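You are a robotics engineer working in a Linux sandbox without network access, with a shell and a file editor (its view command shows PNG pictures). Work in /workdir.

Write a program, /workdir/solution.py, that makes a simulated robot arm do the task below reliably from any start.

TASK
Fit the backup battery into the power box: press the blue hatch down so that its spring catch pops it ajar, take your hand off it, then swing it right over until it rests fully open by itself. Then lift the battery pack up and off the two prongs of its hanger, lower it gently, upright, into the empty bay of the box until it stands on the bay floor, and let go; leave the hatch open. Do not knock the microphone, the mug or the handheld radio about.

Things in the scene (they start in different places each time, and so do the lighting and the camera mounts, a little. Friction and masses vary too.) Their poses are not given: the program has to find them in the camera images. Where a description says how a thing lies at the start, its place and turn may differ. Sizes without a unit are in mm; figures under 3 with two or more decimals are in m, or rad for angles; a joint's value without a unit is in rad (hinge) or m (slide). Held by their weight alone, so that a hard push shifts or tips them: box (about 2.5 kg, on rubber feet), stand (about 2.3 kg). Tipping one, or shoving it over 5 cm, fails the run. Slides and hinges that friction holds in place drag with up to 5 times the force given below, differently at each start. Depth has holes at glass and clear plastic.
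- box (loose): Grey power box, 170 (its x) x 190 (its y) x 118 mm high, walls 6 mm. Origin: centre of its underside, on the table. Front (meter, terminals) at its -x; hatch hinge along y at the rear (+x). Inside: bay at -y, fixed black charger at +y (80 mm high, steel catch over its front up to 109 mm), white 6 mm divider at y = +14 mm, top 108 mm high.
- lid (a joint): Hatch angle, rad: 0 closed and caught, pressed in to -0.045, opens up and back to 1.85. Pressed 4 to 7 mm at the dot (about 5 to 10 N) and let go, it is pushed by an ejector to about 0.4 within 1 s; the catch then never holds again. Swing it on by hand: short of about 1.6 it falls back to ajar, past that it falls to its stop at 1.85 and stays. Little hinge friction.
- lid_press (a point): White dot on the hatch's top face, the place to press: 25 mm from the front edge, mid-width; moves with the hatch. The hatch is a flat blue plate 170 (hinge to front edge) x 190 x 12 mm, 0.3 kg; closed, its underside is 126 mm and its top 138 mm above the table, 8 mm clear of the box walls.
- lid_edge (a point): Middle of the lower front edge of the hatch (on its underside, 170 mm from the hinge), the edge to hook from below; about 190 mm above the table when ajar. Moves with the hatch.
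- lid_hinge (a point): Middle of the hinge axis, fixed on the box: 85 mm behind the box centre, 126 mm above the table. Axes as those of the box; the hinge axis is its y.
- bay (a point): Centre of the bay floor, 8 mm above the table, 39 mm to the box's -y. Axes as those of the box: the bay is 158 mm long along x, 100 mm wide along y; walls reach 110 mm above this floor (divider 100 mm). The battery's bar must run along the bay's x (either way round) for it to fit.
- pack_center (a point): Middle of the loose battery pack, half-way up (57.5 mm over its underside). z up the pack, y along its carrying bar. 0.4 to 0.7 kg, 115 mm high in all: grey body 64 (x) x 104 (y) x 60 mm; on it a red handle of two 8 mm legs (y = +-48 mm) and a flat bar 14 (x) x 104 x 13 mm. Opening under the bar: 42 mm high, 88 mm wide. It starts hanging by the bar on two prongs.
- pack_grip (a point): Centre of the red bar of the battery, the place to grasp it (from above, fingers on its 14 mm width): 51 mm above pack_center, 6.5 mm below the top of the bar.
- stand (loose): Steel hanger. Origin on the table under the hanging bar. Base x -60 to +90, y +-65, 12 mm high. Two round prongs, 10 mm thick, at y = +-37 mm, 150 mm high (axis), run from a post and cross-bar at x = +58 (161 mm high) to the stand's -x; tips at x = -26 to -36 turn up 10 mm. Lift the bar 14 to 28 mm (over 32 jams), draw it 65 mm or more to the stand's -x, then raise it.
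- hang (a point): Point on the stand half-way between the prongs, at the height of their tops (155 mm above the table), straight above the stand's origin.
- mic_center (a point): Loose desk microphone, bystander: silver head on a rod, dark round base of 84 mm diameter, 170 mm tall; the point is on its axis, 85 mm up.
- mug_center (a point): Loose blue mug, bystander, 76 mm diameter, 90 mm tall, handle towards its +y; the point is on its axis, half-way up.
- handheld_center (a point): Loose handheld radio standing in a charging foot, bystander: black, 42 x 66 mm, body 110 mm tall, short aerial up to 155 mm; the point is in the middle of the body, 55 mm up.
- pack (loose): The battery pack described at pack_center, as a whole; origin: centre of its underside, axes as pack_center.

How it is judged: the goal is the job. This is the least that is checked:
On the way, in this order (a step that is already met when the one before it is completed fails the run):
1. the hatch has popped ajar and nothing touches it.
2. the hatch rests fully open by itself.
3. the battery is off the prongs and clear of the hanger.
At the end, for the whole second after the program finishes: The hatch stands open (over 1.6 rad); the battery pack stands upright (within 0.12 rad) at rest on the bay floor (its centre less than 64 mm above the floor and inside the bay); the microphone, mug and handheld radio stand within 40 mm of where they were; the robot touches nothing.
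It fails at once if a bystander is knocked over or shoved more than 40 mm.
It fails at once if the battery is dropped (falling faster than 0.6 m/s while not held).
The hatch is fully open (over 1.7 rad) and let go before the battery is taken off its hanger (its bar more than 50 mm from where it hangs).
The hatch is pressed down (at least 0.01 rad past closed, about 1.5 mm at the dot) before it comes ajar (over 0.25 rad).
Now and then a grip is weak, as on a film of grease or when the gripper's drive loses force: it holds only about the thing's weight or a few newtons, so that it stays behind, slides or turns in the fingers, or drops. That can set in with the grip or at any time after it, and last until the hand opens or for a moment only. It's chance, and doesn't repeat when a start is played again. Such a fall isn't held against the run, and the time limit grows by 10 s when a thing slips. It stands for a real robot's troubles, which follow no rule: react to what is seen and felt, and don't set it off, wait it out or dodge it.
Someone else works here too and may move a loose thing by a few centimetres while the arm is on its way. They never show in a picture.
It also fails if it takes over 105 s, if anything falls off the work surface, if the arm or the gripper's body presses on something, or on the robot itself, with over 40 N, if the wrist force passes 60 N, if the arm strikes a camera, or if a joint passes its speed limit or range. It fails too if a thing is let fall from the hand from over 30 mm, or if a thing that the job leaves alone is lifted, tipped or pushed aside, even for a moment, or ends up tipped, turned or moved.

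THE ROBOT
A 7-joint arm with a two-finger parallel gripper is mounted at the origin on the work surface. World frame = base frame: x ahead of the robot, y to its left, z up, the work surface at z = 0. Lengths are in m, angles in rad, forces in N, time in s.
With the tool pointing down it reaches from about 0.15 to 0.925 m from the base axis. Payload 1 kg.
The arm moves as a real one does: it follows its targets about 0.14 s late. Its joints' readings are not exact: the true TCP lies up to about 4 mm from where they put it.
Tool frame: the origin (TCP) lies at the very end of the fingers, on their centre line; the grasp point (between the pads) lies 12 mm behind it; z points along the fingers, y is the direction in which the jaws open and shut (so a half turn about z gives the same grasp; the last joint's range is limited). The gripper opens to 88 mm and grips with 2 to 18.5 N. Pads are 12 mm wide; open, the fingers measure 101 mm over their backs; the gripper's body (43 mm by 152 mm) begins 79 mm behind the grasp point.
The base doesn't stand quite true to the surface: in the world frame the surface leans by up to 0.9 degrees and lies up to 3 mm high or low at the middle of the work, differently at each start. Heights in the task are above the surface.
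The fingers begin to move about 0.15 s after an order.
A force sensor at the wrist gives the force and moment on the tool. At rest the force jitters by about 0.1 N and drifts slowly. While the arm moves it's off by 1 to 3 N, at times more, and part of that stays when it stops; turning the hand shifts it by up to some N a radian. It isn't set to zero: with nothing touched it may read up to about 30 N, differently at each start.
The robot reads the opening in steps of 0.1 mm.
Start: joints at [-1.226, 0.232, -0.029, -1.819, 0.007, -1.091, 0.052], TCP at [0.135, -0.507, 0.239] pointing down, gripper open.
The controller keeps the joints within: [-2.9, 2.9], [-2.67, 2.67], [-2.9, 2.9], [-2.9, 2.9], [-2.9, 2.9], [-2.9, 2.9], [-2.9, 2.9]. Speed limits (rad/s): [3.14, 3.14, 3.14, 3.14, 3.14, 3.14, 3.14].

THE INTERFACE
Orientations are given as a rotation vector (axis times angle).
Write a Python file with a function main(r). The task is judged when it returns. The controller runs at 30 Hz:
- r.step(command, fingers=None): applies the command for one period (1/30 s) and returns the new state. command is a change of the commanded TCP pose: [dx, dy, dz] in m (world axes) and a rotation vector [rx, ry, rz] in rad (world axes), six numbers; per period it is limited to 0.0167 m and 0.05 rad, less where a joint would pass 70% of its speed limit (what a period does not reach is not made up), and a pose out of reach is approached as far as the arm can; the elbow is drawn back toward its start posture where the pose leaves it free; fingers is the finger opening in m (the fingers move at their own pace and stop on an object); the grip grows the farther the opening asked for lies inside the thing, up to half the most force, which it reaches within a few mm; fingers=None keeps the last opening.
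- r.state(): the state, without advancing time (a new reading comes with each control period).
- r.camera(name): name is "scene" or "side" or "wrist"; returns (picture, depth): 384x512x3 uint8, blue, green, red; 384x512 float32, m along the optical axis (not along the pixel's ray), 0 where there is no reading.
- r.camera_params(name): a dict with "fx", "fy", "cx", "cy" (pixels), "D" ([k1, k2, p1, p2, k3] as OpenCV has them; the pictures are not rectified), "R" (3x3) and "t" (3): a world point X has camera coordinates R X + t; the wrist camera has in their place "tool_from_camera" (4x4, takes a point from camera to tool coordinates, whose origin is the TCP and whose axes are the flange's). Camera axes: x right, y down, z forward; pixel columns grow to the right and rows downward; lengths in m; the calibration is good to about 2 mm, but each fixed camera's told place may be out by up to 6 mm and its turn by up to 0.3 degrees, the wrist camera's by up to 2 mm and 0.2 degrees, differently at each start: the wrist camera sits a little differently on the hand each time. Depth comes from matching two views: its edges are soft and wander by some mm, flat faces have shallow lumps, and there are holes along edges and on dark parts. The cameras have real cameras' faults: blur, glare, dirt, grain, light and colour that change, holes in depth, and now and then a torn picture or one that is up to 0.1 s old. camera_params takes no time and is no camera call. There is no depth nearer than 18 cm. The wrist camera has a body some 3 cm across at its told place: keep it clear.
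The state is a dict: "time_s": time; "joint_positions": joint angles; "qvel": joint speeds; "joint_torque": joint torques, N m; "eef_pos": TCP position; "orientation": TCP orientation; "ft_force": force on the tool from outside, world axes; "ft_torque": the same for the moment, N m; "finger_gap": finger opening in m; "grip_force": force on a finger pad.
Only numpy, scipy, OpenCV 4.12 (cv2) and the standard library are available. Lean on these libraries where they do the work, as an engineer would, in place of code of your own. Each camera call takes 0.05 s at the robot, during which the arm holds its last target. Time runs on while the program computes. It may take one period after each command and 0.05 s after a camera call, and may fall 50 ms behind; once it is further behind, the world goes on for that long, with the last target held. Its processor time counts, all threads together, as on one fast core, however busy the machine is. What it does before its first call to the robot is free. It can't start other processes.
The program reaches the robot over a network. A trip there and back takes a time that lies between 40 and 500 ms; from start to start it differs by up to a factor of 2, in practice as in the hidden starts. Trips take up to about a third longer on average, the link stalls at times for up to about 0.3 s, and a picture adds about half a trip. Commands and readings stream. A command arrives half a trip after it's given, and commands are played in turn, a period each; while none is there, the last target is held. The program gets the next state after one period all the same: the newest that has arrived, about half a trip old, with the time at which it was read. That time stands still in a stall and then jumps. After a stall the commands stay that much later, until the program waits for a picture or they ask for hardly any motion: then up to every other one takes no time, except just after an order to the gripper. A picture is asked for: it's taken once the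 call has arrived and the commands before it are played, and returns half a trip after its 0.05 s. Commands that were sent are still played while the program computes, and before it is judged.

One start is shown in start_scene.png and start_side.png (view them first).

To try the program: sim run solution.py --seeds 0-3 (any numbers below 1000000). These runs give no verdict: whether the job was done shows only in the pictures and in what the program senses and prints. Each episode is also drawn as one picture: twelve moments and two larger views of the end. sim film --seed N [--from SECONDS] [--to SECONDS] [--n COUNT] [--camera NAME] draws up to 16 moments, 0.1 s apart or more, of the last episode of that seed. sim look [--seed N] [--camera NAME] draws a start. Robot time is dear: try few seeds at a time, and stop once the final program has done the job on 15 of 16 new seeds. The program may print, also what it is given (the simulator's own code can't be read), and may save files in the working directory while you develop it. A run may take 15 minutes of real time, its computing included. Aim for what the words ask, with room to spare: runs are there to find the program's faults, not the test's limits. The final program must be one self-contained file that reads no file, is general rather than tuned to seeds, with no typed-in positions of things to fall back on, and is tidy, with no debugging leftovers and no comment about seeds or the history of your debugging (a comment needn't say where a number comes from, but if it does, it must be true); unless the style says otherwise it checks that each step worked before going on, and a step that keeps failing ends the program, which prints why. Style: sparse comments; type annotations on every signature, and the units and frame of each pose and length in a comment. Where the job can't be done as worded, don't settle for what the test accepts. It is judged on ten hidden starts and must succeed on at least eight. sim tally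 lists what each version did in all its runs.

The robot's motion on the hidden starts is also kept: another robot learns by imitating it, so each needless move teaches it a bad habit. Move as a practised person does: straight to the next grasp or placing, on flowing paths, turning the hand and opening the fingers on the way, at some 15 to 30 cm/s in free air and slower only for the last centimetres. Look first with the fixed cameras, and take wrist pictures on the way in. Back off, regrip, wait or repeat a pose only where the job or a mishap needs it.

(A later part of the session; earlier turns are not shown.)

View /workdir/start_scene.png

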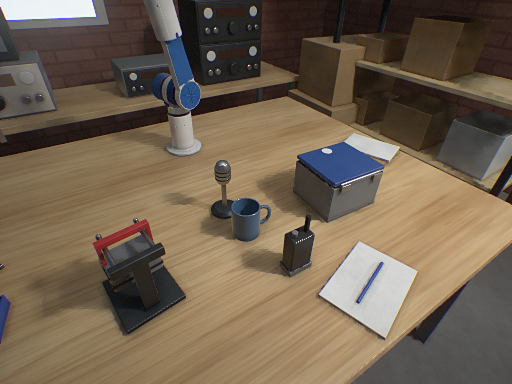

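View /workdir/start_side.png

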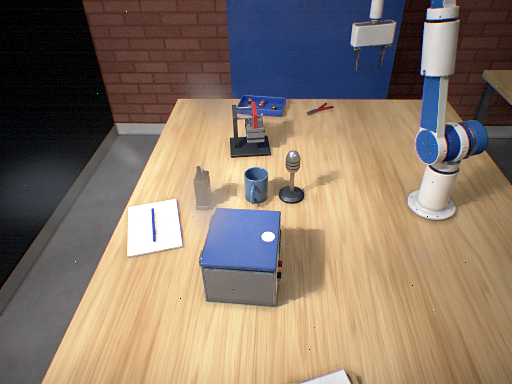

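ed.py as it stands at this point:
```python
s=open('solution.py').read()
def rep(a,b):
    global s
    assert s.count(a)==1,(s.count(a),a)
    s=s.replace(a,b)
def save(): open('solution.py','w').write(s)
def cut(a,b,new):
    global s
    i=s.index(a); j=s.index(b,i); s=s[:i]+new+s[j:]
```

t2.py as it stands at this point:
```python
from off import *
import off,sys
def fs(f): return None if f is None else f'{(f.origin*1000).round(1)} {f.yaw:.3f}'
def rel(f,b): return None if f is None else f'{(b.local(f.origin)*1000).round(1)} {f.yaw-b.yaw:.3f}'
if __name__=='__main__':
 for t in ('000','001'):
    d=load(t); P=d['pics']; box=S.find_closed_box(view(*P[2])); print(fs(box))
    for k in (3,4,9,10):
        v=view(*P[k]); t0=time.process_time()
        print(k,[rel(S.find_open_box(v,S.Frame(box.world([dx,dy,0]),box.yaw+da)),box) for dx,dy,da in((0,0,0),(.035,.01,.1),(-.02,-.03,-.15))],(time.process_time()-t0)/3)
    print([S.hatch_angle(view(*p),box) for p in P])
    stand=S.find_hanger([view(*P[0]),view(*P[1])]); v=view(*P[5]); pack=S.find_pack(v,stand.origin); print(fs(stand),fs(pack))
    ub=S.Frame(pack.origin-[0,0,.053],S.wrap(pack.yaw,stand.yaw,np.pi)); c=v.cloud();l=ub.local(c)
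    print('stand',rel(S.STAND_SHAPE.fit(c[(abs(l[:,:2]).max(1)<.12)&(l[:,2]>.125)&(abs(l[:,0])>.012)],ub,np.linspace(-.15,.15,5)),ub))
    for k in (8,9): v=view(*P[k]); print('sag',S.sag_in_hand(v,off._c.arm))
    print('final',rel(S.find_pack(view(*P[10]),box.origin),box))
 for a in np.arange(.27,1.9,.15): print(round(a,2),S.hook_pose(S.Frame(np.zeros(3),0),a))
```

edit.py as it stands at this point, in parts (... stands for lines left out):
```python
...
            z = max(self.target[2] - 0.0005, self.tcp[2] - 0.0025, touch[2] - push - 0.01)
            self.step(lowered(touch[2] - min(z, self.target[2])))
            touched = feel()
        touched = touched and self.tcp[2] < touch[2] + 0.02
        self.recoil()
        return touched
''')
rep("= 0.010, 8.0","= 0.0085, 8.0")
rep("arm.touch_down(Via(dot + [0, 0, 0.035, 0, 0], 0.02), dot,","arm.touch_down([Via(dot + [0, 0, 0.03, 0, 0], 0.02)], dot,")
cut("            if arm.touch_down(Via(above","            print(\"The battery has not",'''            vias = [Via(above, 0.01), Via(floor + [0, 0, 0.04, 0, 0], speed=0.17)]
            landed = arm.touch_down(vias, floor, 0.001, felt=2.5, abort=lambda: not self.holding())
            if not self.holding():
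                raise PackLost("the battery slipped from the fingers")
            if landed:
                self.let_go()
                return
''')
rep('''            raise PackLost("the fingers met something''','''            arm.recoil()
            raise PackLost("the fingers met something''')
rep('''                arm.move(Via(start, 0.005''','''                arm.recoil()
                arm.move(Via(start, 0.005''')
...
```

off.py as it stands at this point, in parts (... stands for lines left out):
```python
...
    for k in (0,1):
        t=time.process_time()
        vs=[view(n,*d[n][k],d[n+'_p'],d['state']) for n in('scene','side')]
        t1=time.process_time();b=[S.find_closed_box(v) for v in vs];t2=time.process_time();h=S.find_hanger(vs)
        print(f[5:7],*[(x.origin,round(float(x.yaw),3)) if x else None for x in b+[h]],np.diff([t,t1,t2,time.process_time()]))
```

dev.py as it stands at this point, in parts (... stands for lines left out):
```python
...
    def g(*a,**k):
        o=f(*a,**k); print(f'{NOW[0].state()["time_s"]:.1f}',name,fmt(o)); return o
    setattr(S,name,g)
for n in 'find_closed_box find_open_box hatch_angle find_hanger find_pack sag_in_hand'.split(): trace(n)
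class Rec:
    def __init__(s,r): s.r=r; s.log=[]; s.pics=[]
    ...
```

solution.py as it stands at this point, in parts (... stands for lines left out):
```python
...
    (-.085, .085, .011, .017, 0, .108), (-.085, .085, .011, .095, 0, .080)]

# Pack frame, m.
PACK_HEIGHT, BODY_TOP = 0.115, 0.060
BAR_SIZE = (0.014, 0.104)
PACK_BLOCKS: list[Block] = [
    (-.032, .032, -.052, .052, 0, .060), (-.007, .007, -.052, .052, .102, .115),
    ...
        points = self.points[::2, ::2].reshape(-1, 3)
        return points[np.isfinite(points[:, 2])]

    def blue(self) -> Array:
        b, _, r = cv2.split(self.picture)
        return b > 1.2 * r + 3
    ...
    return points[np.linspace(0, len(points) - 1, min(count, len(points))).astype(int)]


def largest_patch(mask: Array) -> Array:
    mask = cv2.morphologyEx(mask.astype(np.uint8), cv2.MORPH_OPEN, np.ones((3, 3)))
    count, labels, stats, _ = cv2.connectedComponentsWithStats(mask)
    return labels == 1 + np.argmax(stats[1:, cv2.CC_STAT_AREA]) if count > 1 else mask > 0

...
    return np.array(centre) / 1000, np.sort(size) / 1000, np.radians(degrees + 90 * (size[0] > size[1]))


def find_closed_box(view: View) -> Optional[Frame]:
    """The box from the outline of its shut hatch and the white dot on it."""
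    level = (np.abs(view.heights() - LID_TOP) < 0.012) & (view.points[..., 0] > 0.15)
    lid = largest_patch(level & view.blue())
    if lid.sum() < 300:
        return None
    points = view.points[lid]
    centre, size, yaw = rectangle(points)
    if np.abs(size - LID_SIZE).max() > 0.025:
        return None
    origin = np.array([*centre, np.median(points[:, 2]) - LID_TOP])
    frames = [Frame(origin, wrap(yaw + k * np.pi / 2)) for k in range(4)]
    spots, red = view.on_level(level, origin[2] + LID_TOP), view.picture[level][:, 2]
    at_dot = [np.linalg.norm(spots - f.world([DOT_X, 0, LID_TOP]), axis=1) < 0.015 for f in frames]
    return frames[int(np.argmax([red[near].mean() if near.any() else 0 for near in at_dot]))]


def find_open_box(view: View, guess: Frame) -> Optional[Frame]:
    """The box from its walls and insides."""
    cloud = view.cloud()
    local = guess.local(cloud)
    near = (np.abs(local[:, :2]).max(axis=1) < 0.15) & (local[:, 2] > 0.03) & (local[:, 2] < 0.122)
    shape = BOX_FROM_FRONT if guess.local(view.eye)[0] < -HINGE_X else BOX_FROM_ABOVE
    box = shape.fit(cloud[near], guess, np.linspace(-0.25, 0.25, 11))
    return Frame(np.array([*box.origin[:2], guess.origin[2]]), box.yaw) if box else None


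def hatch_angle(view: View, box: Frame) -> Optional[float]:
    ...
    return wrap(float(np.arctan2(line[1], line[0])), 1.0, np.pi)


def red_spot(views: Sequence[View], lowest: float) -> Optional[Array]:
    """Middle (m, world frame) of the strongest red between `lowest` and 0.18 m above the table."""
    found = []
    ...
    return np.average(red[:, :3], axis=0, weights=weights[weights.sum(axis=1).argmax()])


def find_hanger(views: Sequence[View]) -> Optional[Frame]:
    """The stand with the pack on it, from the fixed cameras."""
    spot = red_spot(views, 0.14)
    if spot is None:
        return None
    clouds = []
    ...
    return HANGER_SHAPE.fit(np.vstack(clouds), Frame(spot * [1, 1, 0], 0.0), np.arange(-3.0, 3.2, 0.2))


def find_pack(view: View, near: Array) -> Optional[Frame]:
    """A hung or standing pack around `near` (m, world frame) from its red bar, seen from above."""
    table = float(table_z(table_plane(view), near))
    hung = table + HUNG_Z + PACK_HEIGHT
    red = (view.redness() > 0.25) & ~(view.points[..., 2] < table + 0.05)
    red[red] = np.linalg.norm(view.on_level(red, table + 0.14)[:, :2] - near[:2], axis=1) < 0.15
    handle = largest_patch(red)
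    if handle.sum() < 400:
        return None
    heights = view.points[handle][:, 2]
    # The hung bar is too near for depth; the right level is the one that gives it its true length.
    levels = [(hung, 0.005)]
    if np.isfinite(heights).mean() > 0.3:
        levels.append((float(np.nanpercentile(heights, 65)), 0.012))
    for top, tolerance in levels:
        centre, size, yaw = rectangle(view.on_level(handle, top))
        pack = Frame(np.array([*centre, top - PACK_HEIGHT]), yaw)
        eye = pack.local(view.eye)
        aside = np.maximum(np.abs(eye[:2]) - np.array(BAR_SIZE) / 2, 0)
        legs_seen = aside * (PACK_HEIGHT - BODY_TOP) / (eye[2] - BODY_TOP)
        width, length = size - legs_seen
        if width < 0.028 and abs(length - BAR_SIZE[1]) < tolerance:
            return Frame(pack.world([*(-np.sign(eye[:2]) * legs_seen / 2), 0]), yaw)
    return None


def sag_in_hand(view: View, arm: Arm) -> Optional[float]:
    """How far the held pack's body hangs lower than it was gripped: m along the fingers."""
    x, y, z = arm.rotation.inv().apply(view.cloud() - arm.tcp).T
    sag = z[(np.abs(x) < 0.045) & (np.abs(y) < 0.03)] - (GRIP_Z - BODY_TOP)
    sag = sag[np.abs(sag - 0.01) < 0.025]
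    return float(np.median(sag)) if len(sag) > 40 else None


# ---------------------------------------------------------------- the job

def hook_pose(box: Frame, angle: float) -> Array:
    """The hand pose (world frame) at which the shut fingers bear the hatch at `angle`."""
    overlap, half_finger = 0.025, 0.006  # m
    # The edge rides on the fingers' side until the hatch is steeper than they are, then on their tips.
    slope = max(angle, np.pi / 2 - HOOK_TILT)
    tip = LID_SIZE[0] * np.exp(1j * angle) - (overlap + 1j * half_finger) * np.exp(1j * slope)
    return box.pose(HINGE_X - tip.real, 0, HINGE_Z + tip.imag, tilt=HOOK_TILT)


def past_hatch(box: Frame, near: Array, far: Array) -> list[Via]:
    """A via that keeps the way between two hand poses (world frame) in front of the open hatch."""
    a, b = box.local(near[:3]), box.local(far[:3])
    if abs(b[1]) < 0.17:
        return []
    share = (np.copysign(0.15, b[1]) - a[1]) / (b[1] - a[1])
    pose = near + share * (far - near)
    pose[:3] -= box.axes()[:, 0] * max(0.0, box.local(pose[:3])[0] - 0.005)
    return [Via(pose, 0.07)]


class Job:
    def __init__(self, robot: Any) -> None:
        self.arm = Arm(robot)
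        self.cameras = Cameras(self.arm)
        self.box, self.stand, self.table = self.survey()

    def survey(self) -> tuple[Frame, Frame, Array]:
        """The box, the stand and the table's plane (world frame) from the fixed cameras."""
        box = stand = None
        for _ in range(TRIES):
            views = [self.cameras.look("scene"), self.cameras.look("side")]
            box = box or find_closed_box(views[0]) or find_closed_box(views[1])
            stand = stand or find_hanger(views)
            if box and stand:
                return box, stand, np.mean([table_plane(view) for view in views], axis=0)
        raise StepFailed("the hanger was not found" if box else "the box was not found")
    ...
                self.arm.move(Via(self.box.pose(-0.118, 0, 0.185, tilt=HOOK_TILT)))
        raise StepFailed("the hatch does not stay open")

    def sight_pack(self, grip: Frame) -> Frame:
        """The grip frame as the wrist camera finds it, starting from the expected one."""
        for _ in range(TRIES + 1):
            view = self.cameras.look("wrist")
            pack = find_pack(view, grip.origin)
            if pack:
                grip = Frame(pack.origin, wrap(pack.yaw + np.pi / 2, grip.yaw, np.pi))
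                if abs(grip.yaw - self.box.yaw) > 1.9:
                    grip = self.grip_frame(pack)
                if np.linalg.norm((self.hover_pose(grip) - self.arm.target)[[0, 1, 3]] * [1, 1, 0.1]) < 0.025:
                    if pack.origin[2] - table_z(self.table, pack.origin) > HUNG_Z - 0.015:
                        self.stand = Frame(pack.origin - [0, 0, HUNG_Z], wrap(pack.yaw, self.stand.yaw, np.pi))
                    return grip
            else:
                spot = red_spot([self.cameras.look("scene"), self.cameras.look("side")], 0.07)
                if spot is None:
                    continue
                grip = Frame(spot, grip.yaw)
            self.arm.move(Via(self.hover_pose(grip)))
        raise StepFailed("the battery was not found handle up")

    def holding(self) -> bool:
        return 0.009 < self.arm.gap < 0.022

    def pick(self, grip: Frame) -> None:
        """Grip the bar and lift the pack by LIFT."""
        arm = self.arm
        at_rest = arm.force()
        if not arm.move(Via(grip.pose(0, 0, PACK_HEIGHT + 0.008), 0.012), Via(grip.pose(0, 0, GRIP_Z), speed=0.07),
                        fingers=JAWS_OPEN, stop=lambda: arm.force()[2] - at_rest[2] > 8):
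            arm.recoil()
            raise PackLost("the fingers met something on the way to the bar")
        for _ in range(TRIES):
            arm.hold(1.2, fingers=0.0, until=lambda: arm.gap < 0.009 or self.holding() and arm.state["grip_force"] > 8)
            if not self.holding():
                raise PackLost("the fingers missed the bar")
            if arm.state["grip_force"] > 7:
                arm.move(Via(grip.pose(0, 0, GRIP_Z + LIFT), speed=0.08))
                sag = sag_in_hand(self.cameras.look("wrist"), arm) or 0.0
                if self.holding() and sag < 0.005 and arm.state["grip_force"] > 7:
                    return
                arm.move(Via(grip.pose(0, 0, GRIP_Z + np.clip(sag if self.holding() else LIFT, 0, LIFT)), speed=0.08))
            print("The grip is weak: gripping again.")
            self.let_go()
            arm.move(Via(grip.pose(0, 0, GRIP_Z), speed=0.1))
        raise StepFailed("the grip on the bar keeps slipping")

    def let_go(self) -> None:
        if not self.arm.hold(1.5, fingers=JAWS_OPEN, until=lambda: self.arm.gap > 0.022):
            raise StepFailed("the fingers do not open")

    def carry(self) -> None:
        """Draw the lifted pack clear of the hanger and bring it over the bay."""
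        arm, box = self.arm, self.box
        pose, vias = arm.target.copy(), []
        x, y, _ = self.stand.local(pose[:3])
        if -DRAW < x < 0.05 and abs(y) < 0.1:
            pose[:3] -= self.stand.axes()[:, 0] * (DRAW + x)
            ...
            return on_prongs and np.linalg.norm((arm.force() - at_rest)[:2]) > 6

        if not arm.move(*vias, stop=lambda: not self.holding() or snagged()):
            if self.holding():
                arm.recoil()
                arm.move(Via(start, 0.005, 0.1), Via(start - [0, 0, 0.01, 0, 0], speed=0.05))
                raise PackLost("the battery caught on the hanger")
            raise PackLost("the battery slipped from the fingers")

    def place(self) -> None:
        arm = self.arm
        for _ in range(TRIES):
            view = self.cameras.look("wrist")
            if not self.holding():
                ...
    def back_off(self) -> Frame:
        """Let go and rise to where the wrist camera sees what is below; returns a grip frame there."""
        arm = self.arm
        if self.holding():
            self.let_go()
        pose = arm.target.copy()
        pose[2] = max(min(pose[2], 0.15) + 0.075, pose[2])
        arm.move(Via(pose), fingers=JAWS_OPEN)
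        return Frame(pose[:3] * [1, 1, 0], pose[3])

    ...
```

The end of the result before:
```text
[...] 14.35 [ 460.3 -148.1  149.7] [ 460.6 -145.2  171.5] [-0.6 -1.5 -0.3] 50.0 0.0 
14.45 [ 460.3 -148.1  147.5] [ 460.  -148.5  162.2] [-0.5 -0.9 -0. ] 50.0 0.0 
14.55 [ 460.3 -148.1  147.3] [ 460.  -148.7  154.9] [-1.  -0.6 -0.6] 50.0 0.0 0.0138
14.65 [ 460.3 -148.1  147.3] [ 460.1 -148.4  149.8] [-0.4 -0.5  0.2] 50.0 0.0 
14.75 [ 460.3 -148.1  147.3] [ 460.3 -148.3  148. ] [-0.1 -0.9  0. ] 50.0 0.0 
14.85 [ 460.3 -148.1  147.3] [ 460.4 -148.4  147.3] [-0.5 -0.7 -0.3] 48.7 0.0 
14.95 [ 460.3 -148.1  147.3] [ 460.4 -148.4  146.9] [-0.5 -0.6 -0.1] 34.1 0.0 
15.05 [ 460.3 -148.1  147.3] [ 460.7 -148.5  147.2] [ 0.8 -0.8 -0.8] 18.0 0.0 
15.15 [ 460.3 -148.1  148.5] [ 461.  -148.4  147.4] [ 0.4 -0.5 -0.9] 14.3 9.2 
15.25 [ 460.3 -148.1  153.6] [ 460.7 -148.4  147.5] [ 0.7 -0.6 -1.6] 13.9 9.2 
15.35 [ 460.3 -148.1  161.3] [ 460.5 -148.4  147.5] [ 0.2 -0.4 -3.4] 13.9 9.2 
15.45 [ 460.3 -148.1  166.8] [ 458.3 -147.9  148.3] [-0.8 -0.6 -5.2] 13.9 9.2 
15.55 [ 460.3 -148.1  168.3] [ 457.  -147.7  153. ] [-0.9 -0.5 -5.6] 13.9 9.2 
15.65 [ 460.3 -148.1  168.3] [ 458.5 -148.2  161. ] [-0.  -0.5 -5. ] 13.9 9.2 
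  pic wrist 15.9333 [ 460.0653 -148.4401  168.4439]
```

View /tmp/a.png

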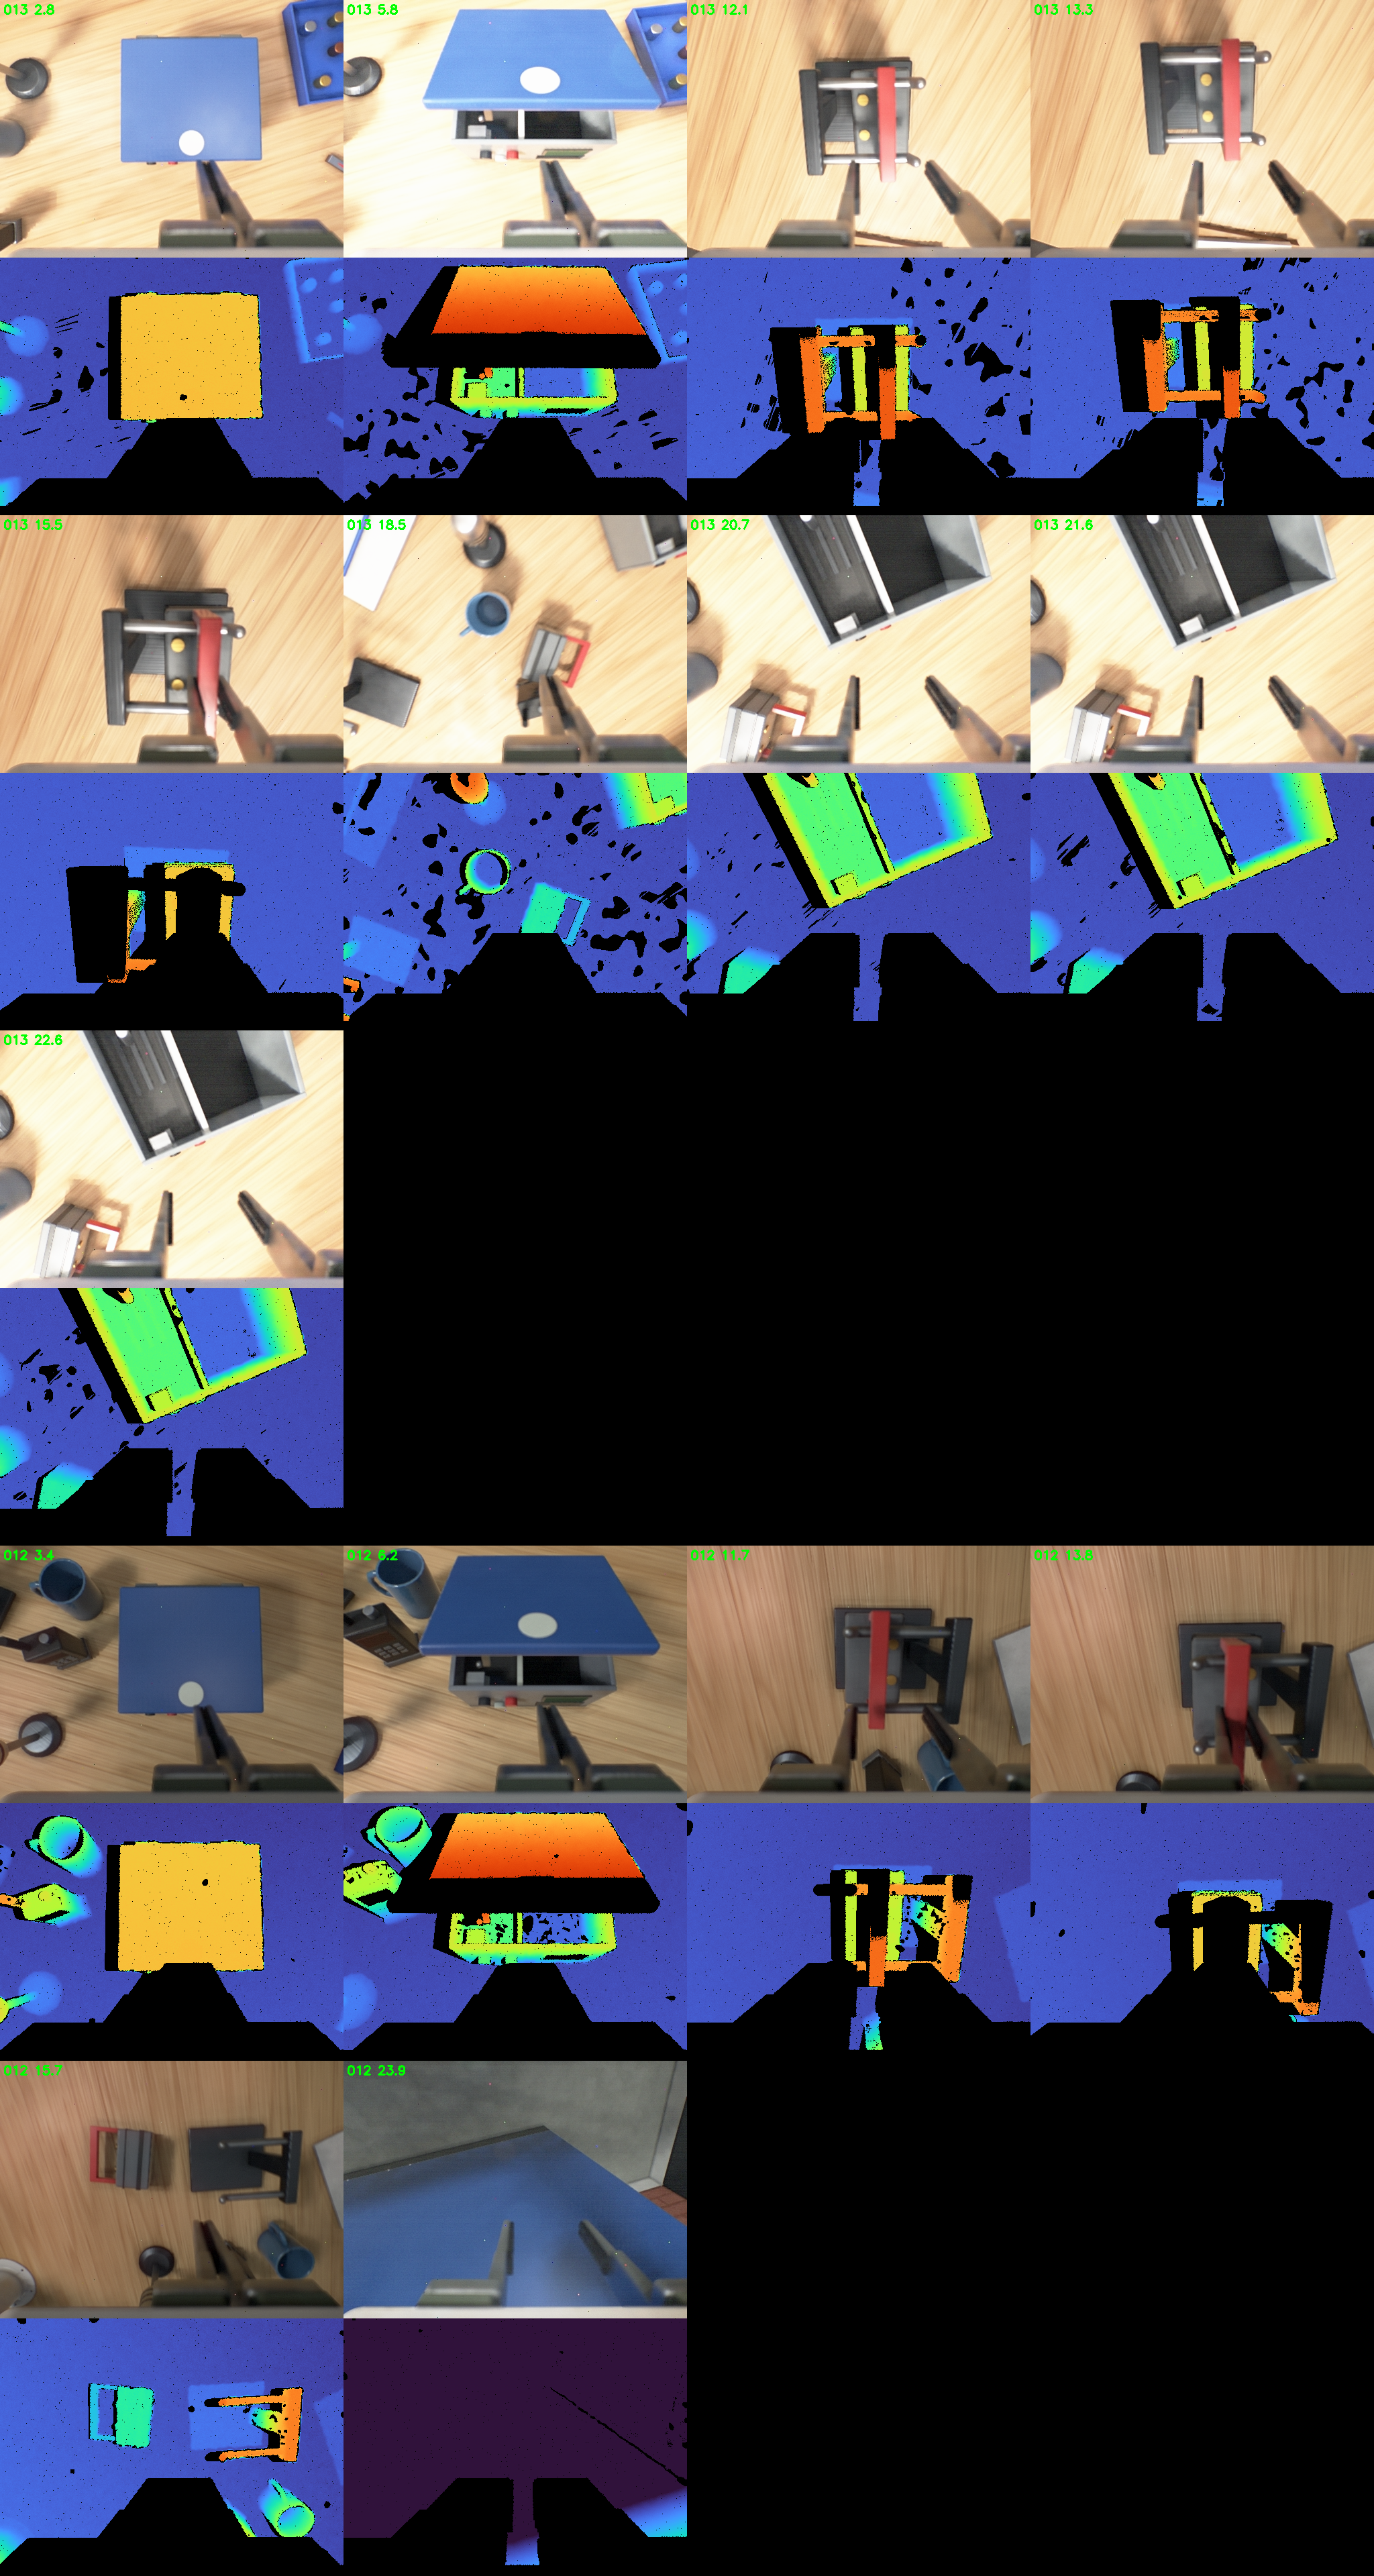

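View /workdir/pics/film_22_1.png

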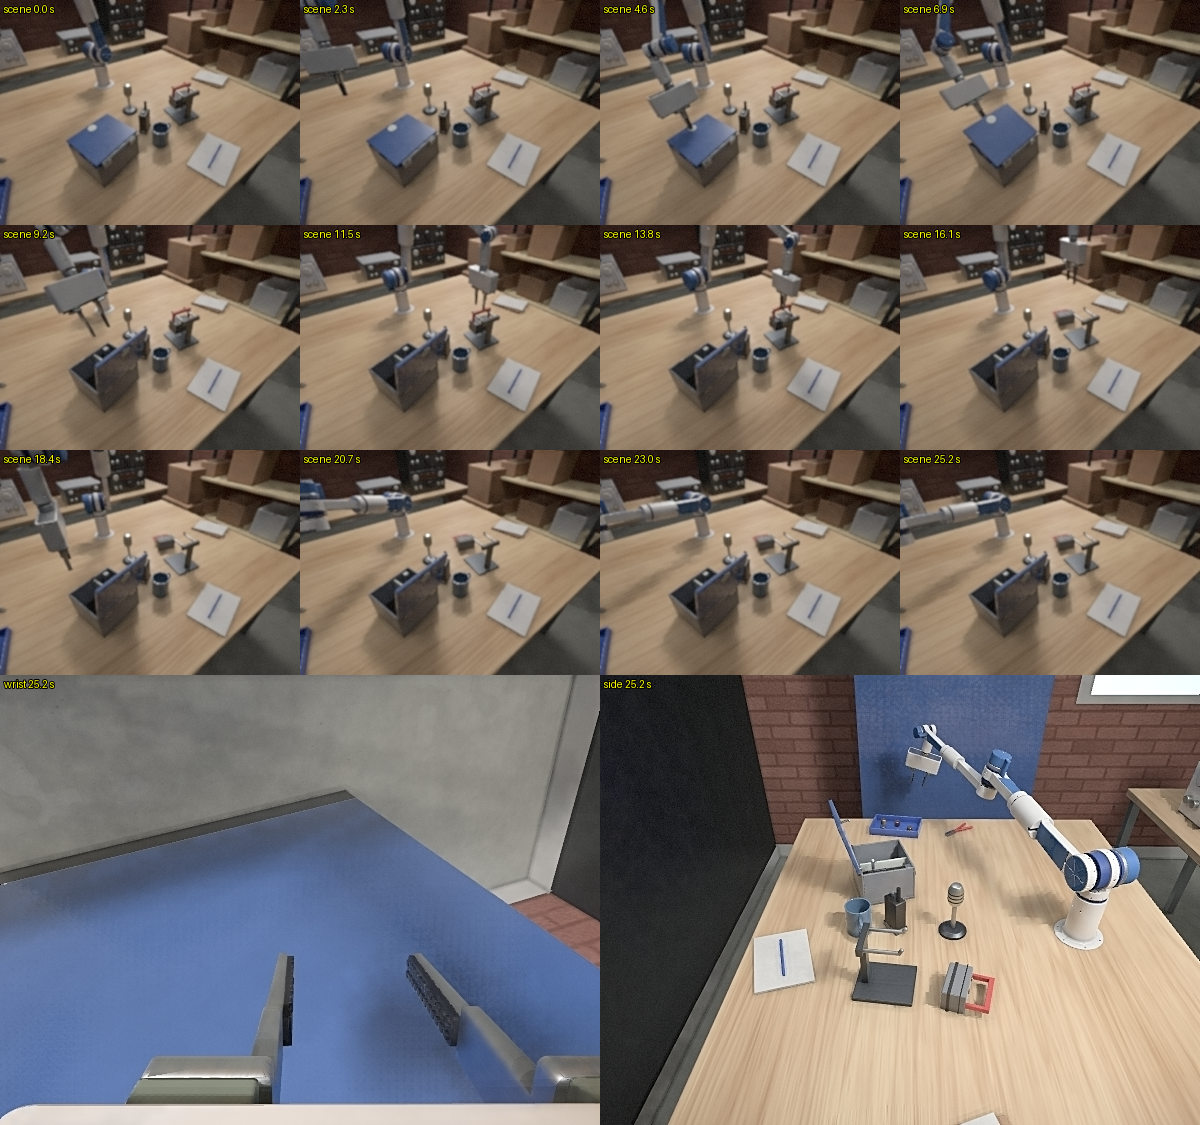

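```bash
cd /workdir; cat > edit.py <<'E'
from ed import *
cut("def find_closed_box(","def find_open_box(",'''def find_closed_box(view: View) -> Optional[Frame]:
    """The box from the outline of its shut hatch and the white dot on it."""
    level = (np.abs(view.heights() - LID_TOP) < 0.012) & view.within_reach()
    for mask in (level & view.blue(), level):
        points = view.points[largest_patch(mask)]
        if len(points) < 300:
            continue
        centre, size, yaw = rectangle(points)
        if np.abs(size - LID_SIZE).max() < 0.025:
            break
    else:
        return None
    origin = np.array([*centre, np.median(points[:, 2]) - LID_TOP])
    around = cv2.dilate(level.astype(np.uint8), np.ones((15, 15))) > 0
    spots, red = view.on_level(around, origin[2] + LID_TOP), view.picture[around][:, 2]

    def dot_contrast(box: Frame) -> float:
        x, y, _ = box.local(spots).T
        radius = np.hypot(x - DOT_X, y)
        dot, ring = radius < 0.013, (radius > 0.021) & (radius < 0.032) & (x > DOT_X - 0.015)
        return float(red[dot].mean() - red[ring].mean()) if dot.any() and ring.any() else -np.inf

    return max((Frame(origin, wrap(yaw + k * np.pi / 2)) for k in range(4)), key=dot_contrast)


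''')
rep('''    def blue(self)''','''    def within_reach(self) -> Array:
        x, y = self.points[..., 0], self.points[..., 1]
        return (x > 0.15) & (x * x + y * y < REACH ** 2)

    def blue(self)''')
rep("TRIES = 3\n","REACH = 0.88  # m from the base axis\nTRIES = 3\n")
cut("def red_spot(","def find_hanger(",'''def red_spot(views: Sequence[View], lowest: float, wanted: Callable[[Array], Array]) -> Optional[Array]:
    """Middle (m, world frame) of the strongest red among the wanted points over `lowest` m high."""
    found = []
    for view in views:
        heights, redness = view.heights(), view.redness()
        red = (redness > 0.25) & (heights > lowest) & (heights < 0.18) & view.within_reach()
        found.append(np.c_[view.points[red], redness[red] * view.picture[red][:, 2]])
    red = np.vstack(found)
    red = thin(red[wanted(red[:, :3])], 300)
    if len(red) < 15:
        return None
    weights = (np.linalg.norm(red[:, None, :3] - red[None, :, :3], axis=2) < 0.06) * red[:, 3]
    return np.average(red[:, :3], axis=0, weights=weights[weights.sum(axis=1).argmax()])


''')
rep('''def find_hanger(views: Sequence[View]) -> Optional[Frame]:
    """The stand with the pack on it, from the fixed cameras."""
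    spot = red_spot(views, 0.14)
''','''def off_box(box: Frame, points: Array) -> Array:
    """Which points (m, world frame) are clear of the box and the red terminal on its front."""
    return np.abs(box.local(points)[:, :2]).max(axis=1) > 0.11


def find_hanger(views: Sequence[View], box: Frame) -> Optional[Frame]:
    """The stand with the pack on it, from the fixed cameras."""
    spot = red_spot(views, 0.14, lambda points: off_box(box, points))
''')
rep("stand = stand or find_hanger(views)\n            if box and stand:","stand = box and find_hanger(views, box)\n            if stand:")
rep("        box = stand = None\n","        box = None\n")
cut("def find_pack(","def sag_in_hand",'''def find_pack(view: View, near: Array) -> Optional[Frame]:
    """A hung or standing pack around `near` (m, world frame) from its red bar, seen from above."""
    table = float(table_z(table_plane(view), near))
    red = (view.redness() > 0.25) & ~(view.points[..., 2] < table + 0.05)
    red[red] = np.linalg.norm(view.on_level(red, table + 0.14)[:, :2] - near[:2], axis=1) < 0.15
    handle = largest_patch(red)
    if handle.sum() < 300:
        return None
    top = table + HUNG_Z + PACK_HEIGHT  # the hung bar can be too near for depth
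    heights = view.points[handle][:, 2]
    if np.isfinite(heights).mean() > 0.3 and abs(np.nanpercentile(heights, 65) - top) > 0.005:
        top = float(np.nanpercentile(heights, 65))
    centre, size, yaw = rectangle(view.on_level(handle, top))
    pack = Frame(np.array([*centre, top - PACK_HEIGHT]), yaw)

    # A leg seen from the side widens the red outline towards the camera.
    eye = pack.local(view.eye)
    legs_seen = np.maximum(np.abs(eye[:2]) - np.array(BAR_SIZE) / 2, 0) * (PACK_HEIGHT - BODY_TOP) / (eye[2] - BODY_TOP)
    width, length = size - legs_seen
    pack.origin = pack.world([*(-np.sign(eye[:2]) * legs_seen / 2), 0])

    if 0.05 < length < BAR_SIZE[1] - 0.003:  # glare has bleached an end: depth shows it
        x, y, z = pack.local(view.cloud()).T
        on_bar = (np.abs(x) < 0.005) & (np.abs(z - PACK_HEIGHT) < 0.004)
        on_body = (np.abs(x) < 0.028) & (np.abs(z - BODY_TOP) < 0.003)
        low, high = -length / 2, length / 2
        for part in (on_bar, on_body):
            along = y[part & (np.abs(y) < BAR_SIZE[1] + 0.004 - length / 2)]
            if len(along) > 20:
                low, high = min(low, np.percentile(along, 1)), max(high, np.percentile(along, 99))
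        pack.origin, length = pack.world([0, (low + high) / 2, 0]), high - low
    return pack if width < 0.028 and abs(length - BAR_SIZE[1]) < 0.008 else None


def find_lying_pack(view: View, near: Array) -> Optional[Frame]:
    """A pack on its side around `near` (m, world frame).

    The frame's origin is the middle of the underside's edge on the table; x points to the handle.
    """
    heights = view.heights()
    close = np.linalg.norm(view.points[..., :2] - near[:2], axis=2) < 0.18
    side = view.points[largest_patch(close & (np.abs(heights - BODY_WIDTH) < 0.006), 7)]
    if len(side) < 500:
        return None
    centre, size, yaw = rectangle(side)
    if np.abs(size - [BODY_TOP, BAR_SIZE[1]]).max() > 0.012:
        return None
    handle = view.points[close & (np.abs(heights - (BODY_WIDTH + BAR_SIZE[0]) / 2) < 0.005)]
    for heading in (yaw, yaw + np.pi):
        lying = Frame(np.array([*centre, table_z(table_plane(view), centre)]), heading)
        lying.origin = lying.world([-BODY_TOP / 2, 0, 0])
        x, y, _ = lying.local(handle).T
        bar = x[(np.abs(x - BAR_Z) < 0.014) & (np.abs(y) < 0.04)]
        if len(bar) > 0.06 * len(side):
            return Frame(lying.world([np.median(bar) - BAR_Z, 0, 0]), heading)
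    return None


''')
rep("PACK_HEIGHT, BODY_TOP = 0.115, 0.060\n","PACK_HEIGHT, BAR_Z, BODY_TOP, BODY_WIDTH = 0.115, 0.1085, 0.060, 0.064\n")
rep("def largest_patch(mask: Array) -> Array:","def largest_patch(mask: Array, least_pixels_across: int = 3) -> Array:")
rep("np.ones((3, 3)))\n    count","np.ones((least_pixels_across,) * 2))\n    count")
cut("    def sight_pack(","    def holding",'''    def sight_pack(self, grip: Frame) -> Frame:
        """The grip frame as the wrist camera finds it, starting from the expected one."""
        arm = self.arm
        for _ in range(2 * TRIES):
            view = self.cameras.look("wrist")
            if pack := find_pack(view, grip.origin):
                grip = Frame(pack.origin, wrap(pack.yaw + np.pi / 2, grip.yaw, np.pi))
                if abs(grip.yaw - self.box.yaw) > 1.9:
                    grip = self.grip_frame(pack)
                off = self.hover_pose(grip) - arm.target
                if np.linalg.norm(off * PATH_SCALE) < 0.03:
                    self.follow_stand(pack)
                    return grip
                arm.move(Via(self.hover_pose(grip)))
            elif lying := find_lying_pack(view, grip.origin):
                print("The battery lies on its side: standing it up.")
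                grip = self.stand_up(lying, view)
            else:
                views = [view, self.cameras.look("scene"), self.cameras.look("side")]
                spot = red_spot(views, 0.022, lambda points: (np.linalg.norm((points - grip.origin)[:, :2], axis=1) < 0.3)
                                & (off_box(self.box, points) | (self.box.local(points)[:, 0] > -0.079)))
                if spot is not None:
                    grip = Frame(spot * [1, 1, 0], grip.yaw)
                    arm.move(Via(grip.pose(-0.04, 0, HOVER_Z + 0.06)))
        raise StepFailed("the battery was not found hanging, standing or on its side")

    def follow_stand(self, pack: Frame) -> None:
        """A hanging pack shows where the stand is now."""
        hung = abs(pack.origin[2] - table_z(self.table, pack.origin) - HUNG_Z) < 0.018
        if hung and np.linalg.norm((pack.origin - self.stand.origin)[:2]) < 0.12:
            self.stand = Frame(pack.origin - [0, 0, HUNG_Z], wrap(pack.yaw, self.stand.yaw, np.pi))

    def stand_up(self, lying: Frame, view: View) -> Frame:
        """Tip the pack over its bottom edge while the bar rolls between the pads; returns the grip frame."""
        arm = self.arm
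        turn = self.grip_frame(lying).yaw - lying.yaw
        x, y, z = lying.local(view.cloud()).T
        behind = x[(x > -0.075) & (x < -0.01) & (np.abs(y) < 0.06) & (z > 0.008)]
        drag = float(np.percentile(behind, 95)) + 0.08 if len(behind) > 30 else 0.0  # m, to make room
        at_hand = (np.abs(x - BAR_Z - drag / 2) < 0.08 + drag / 2) & (np.abs(y) < 0.03) & (z > 0.09)
        ahead = (x > PACK_HEIGHT + 0.01) & (x < PACK_HEIGHT + 0.025 + drag) & (np.abs(y) < 0.055) & (z > 0.03)
        if np.sum(at_hand | ahead) > 30:
            raise StepFailed("there is no room to stand the battery up")
        self.reach_bar(Via(lying.pose(BAR_Z, 0, HOVER_Z, turn), 0.04), Via(lying.pose(BAR_Z, 0, 0.05, turn)),
                       Via(lying.pose(BAR_Z, 0, 0.008, turn), speed=0.07), fingers=0.036)
        self.grip_bar()
        # The bar's outer lower corner keeps its place on the outer pad, 17 mm up from the TCP.
        corners = (PACK_HEIGHT + 0.025j) * np.exp(1j * np.linspace(0, np.pi / 2, 12))
        arm.move(*[Via(lying.pose(drag + c.real - 0.007, 0, c.imag - 0.017, turn), 0.008, 0.09) for c in corners])
        arm.hold(0.2)
        self.let_go()
        grip = Frame(lying.world([drag - BODY_WIDTH / 2, 0, 0]), lying.yaw + turn)
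        arm.move(Via(grip.pose(0, 0, 0.15), 0.02), Via(self.hover_pose(grip)))
        return grip

''')
cut("    def pick(","            if arm.state[\"grip_force\"] > 7:",'''    def reach_bar(self, *vias: Via, fingers: float) -> None:
        """Bring the fingers, `fingers` m open, down astride the bar."""
        arm = self.arm
        at_rest = arm.force()[2]
        if not arm.move(*vias, fingers=fingers, stop=lambda: arm.force()[2] - at_rest > 7):
            arm.recoil()
            raise PackLost("the fingers met something on the way to the bar")

    def grip_bar(self) -> None:
        arm = self.arm
        arm.hold(1.2, fingers=0.0, until=lambda: arm.gap < 0.009 or self.holding() and arm.state["grip_force"] > 8)
        if not self.holding():
            raise PackLost("the fingers missed the bar")

    def pick(self, grip: Frame) -> None:
        """Grip the bar and lift the pack by LIFT."""
        arm = self.arm
        self.reach_bar(Via(grip.pose(0, 0, PACK_HEIGHT + 0.008), 0.012), Via(grip.pose(0, 0, GRIP_Z), speed=0.07),
                       fingers=JAWS_OPEN)
        for _ in range(TRIES):
            self.grip_bar()
''')
rep("until=lambda: self.arm.gap > 0.022)","until=lambda: self.arm.gap > 0.024)")
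rep('''felt=2.5, abort=lambda: not self.holding())
''','''felt=2.5,
                                    abort=lambda: not self.holding() or arm.state["grip_force"] < 0.3)
            if not landed:
                arm.hold(0.2)
''')
rep('''        touched = touched and self.tcp[2] < touch[2] + 0.02
''','''        touched = touched and self.tcp[2] < touch[2] + 0.02 and not abort()
''')
rep('''        if self.holding():
            self.let_go()
        pose = arm.target.copy()
        pose[2] = max(min(pose[2], 0.15) + 0.075, pose[2])
        arm.move(Via(pose), fingers=JAWS_OPEN)
''','''        self.let_go()
        pose = arm.target.copy()
        pose[2] = max(pose[2], table_z(self.table, pose) + HOVER_Z)
        arm.move(Via(pose))
''')
rep('''            if landed:
                self.let_go()
                return
''','''            if landed:
                return
''')
rep("    def place(self) -> None:\n","    def place(self) -> None:\n        \"\"\"Lower the pack until it stands on the bay floor.\"\"\"\n")
save()
E
python3 edit.py; sed -i 's/S.find_hanger(vs)/S.find_hanger(vs,b[0])/' off.py; sed -i 's/find_pack sag/find_pack find_lying_pack sag/' dev.py
cat > t5.py <<'E'
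from off import *
import off
from t2 import fs
import sys,os
for f in sorted(os.listdir('runs'))[int(sys.argv[1]):]:
    d=load(f[:3]); print(f,*[fs(S.find_closed_box(view(*p))) for p in d['pics'][:3]],sep=' | ')
    for p in d['pics']:
        if p[0]!='wrist' or p[4]['time_s']<9: continue
        v=view(*p); st=p[4]
        try:
          if .012<st['finger_gap']<.02:
            x,y,z=off._c.arm.rotation.inv().apply(v.cloud()-off._c.arm.tcp).T; m=(abs(x)<.045)&(abs(y)<.03)&(abs(z-.046)<.025)
            print('     sag',m.sum(),np.percentile(z[m]-.036,[10,30,50,70,90])*1000)
          else: print('   ',st['time_s'],fs(S.find_pack(v,st['eef_pos'])),'| lying',fs(S.find_lying_pack(v,st['eef_pos'])))
        except S.StepFailed as e: print(e)
E
python3 t5.py 6; python3 off.py | sed 's/array//g' | awk 'NR%2'
```

```text
006_5611.pkl | [514.7 270.1   3. ] -0.227 | [527.3 264.8   1.3] -0.268 | [522.6 258.5   2.7] -0.250
    13.5083 [ 460.5 -148.2   51.5] 3.041 | lying None
     sag 551 [-0.4036  0.4152  0.833   1.3432  1.9221]
     sag 682 [0.0143 0.7084 1.1187 1.5714 2.2549]
    23.2667 [525.4 210.6  10.2] 1.327 | lying None
007_3869.pkl | [ 451.5 -203.1   -4.6] 0.057 | [ 460.3 -207.    -1.1] 0.014 | [ 442.8 -187.2   -4.7] 0.061
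    11.7 [470.9 137.7  48.7] 2.840 | lying None
     sag 461 [-2.2135 -1.2149 -0.801  -0.2886  0.3111]
     sag 614 [-1.9161 -1.182  -0.7611 -0.3628  0.2641]
    21.1583 [ 446.1 -228.7    3.6] 1.632 | lying None
008_6695.pkl | [ 480.3 -339.2   -1.6] -0.185 | [ 489.3 -346.1   -3. ] -0.113 | [ 484.9 -347.5   -3.1] -0.170
    12.075 [544.6 232.   56.7] 2.911 | lying None
     sag 512 [-1.0237 -0.1513  0.2741  0.648   1.2332]
     sag 658 [-0.9254 -0.1526  0.2825  0.6581  1.1869]
    22.1 [ 477.2 -387.6    4.7] 1.424 | lying None
009_5866.pkl | [517.8 346.7   5.7] -0.133 | [522.1 342.2   3.7] -0.122 | [524.  336.    3.8] -0.106
    13.6083 [ 472.2 -234.7   55.4] 3.052 | lying None
     sag 506 [-1.85   -1.0806 -0.644  -0.2016  0.4022]
     sag 618 [-1.6299 -0.9617 -0.5722 -0.0496  0.8395]
    23.4667 [514.9 296.8  12.1] 1.474 | lying None
010_5611.pkl | [514.3 272.9   2.9] -0.296 | [527.5 264.2   1.3] -0.233 | [521.6 258.6   2.7] -0.251
    13.7167 [ 460.4 -148.1   51.5] 3.041 | lying None
     sag 531 [-0.1655  0.6564  1.075   1.5377  2.4061]
     sag 663 [0.2534 0.9464 1.3224 1.7313 2.5032]
    23.6667 [524.8 209.6  10.3] 1.329 | lying None
011_3869.pkl | [ 457.5 -201.5   -4.5] 0.054 | [ 460.4 -207.2   -1.2] 0.011 | [ 442.7 -187.    -4.8] 0.061
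    11.9667 [471.1 137.7  48.7] 2.843 | lying None
     sag 464 [-2.2506 -1.2021 -0.752  -0.28    0.2124]
     sag 651 [2.328  3.0439 3.469  3.8482 4.556 ]
    21.2 [ 435.9 -233.3    3.8] 1.661 | lying None
012_1065.pkl | [ 591.4 -235.1   -1.2] 0.290 | [ 588.3 -241.9   -4.2] 0.291 | [ 586.3 -239.4   -1.4] 0.293
    11.6667 [537.2 204.2  51.9] 3.017 | lying None
     sag 510 [-0.9321 -0.053   0.4308  0.8184  1.4716]
    15.6667 None | lying [409.3 219.9   3.4] 2.832
the table is not to be seen
013_1987.pkl | [ 517.1 -349.9    6.3] -0.291 | [ 517.  -350.    -4.4] -0.291 | [ 515.7 -353.4   -0.7] -0.279
    12.0833 [583.5 323.8  57.4] 0.486 | lying None
    13.2833 [583.8 323.4  57.7] 0.483 | lying None
     sag 503 [2.1644 2.8688 3.2537 3.6412 4.4167]
    18.5083 None | lying [466.3 -11.    2. ] 3.690
    20.6917 None | lying None
    21.65 None | lying None
    22.575 None | lying None
c0 (([0.5173, 0.2702, 0.0029]), -0.311) (([0.5285, 0.2652, 0.0019]), -0.252) (([ 0.4584, -0.1428, -0.0001]), -0.116) [0.0149 0.0222 0.1005]
c1 (([ 0.5908, -0.2348, -0.0013]), 0.297) (([ 0.5884, -0.2372, -0.0039]), 0.306) (([ 0.5419,  0.2031, -0.0007]), -0.101) [0.0112 0.0219 0.1025]
c2 (([ 0.4533, -0.2027, -0.0046]), 0.054) (([ 0.4588, -0.2097, -0.0023]), 0.043) (([ 0.4738,  0.1406, -0.001 ]), -0.296) [0.0086 0.017  0.0872]
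c3 (([ 0.518 , -0.3481,  0.0063]), -0.286) (([ 0.5192, -0.3516, -0.0052]), -0.282) (([ 0.5874,  0.3258, -0.0008]), 0.442) [0.0089 0.0188 0.0854]
c4 (([0.5236, 0.3539, 0.0057]), 0.099) (([ 0.5257,  0.345 , -0.0007]), 0.091) (([ 0.5173, -0.1327,  0.0003]), 0.425) [0.0113 0.0179 0.1049]
c5 (([ 0.5505, -0.2805, -0.0005]), -0.142) (([ 0.5553, -0.2858, -0.0049]), -0.135) (([ 0.5506,  0.2123, -0.0006]), -0.596) [0.0119 0.0227 0.0965]
c6 (([0.5166, 0.3458, 0.0062]), -0.096) (([0.5228, 0.3444, 0.0036]), -0.109) (([ 0.4735, -0.2332, -0.0002]), -0.045) [0.0091 0.0184 0.0891]
c7 (([ 0.479 , -0.3394, -0.0016]), -0.184) (([ 0.4886, -0.346 , -0.0035]), -0.134) (([ 0.5414,  0.2366, -0.0008]), -0.21) [0.0083 0.018  0.0918]
```

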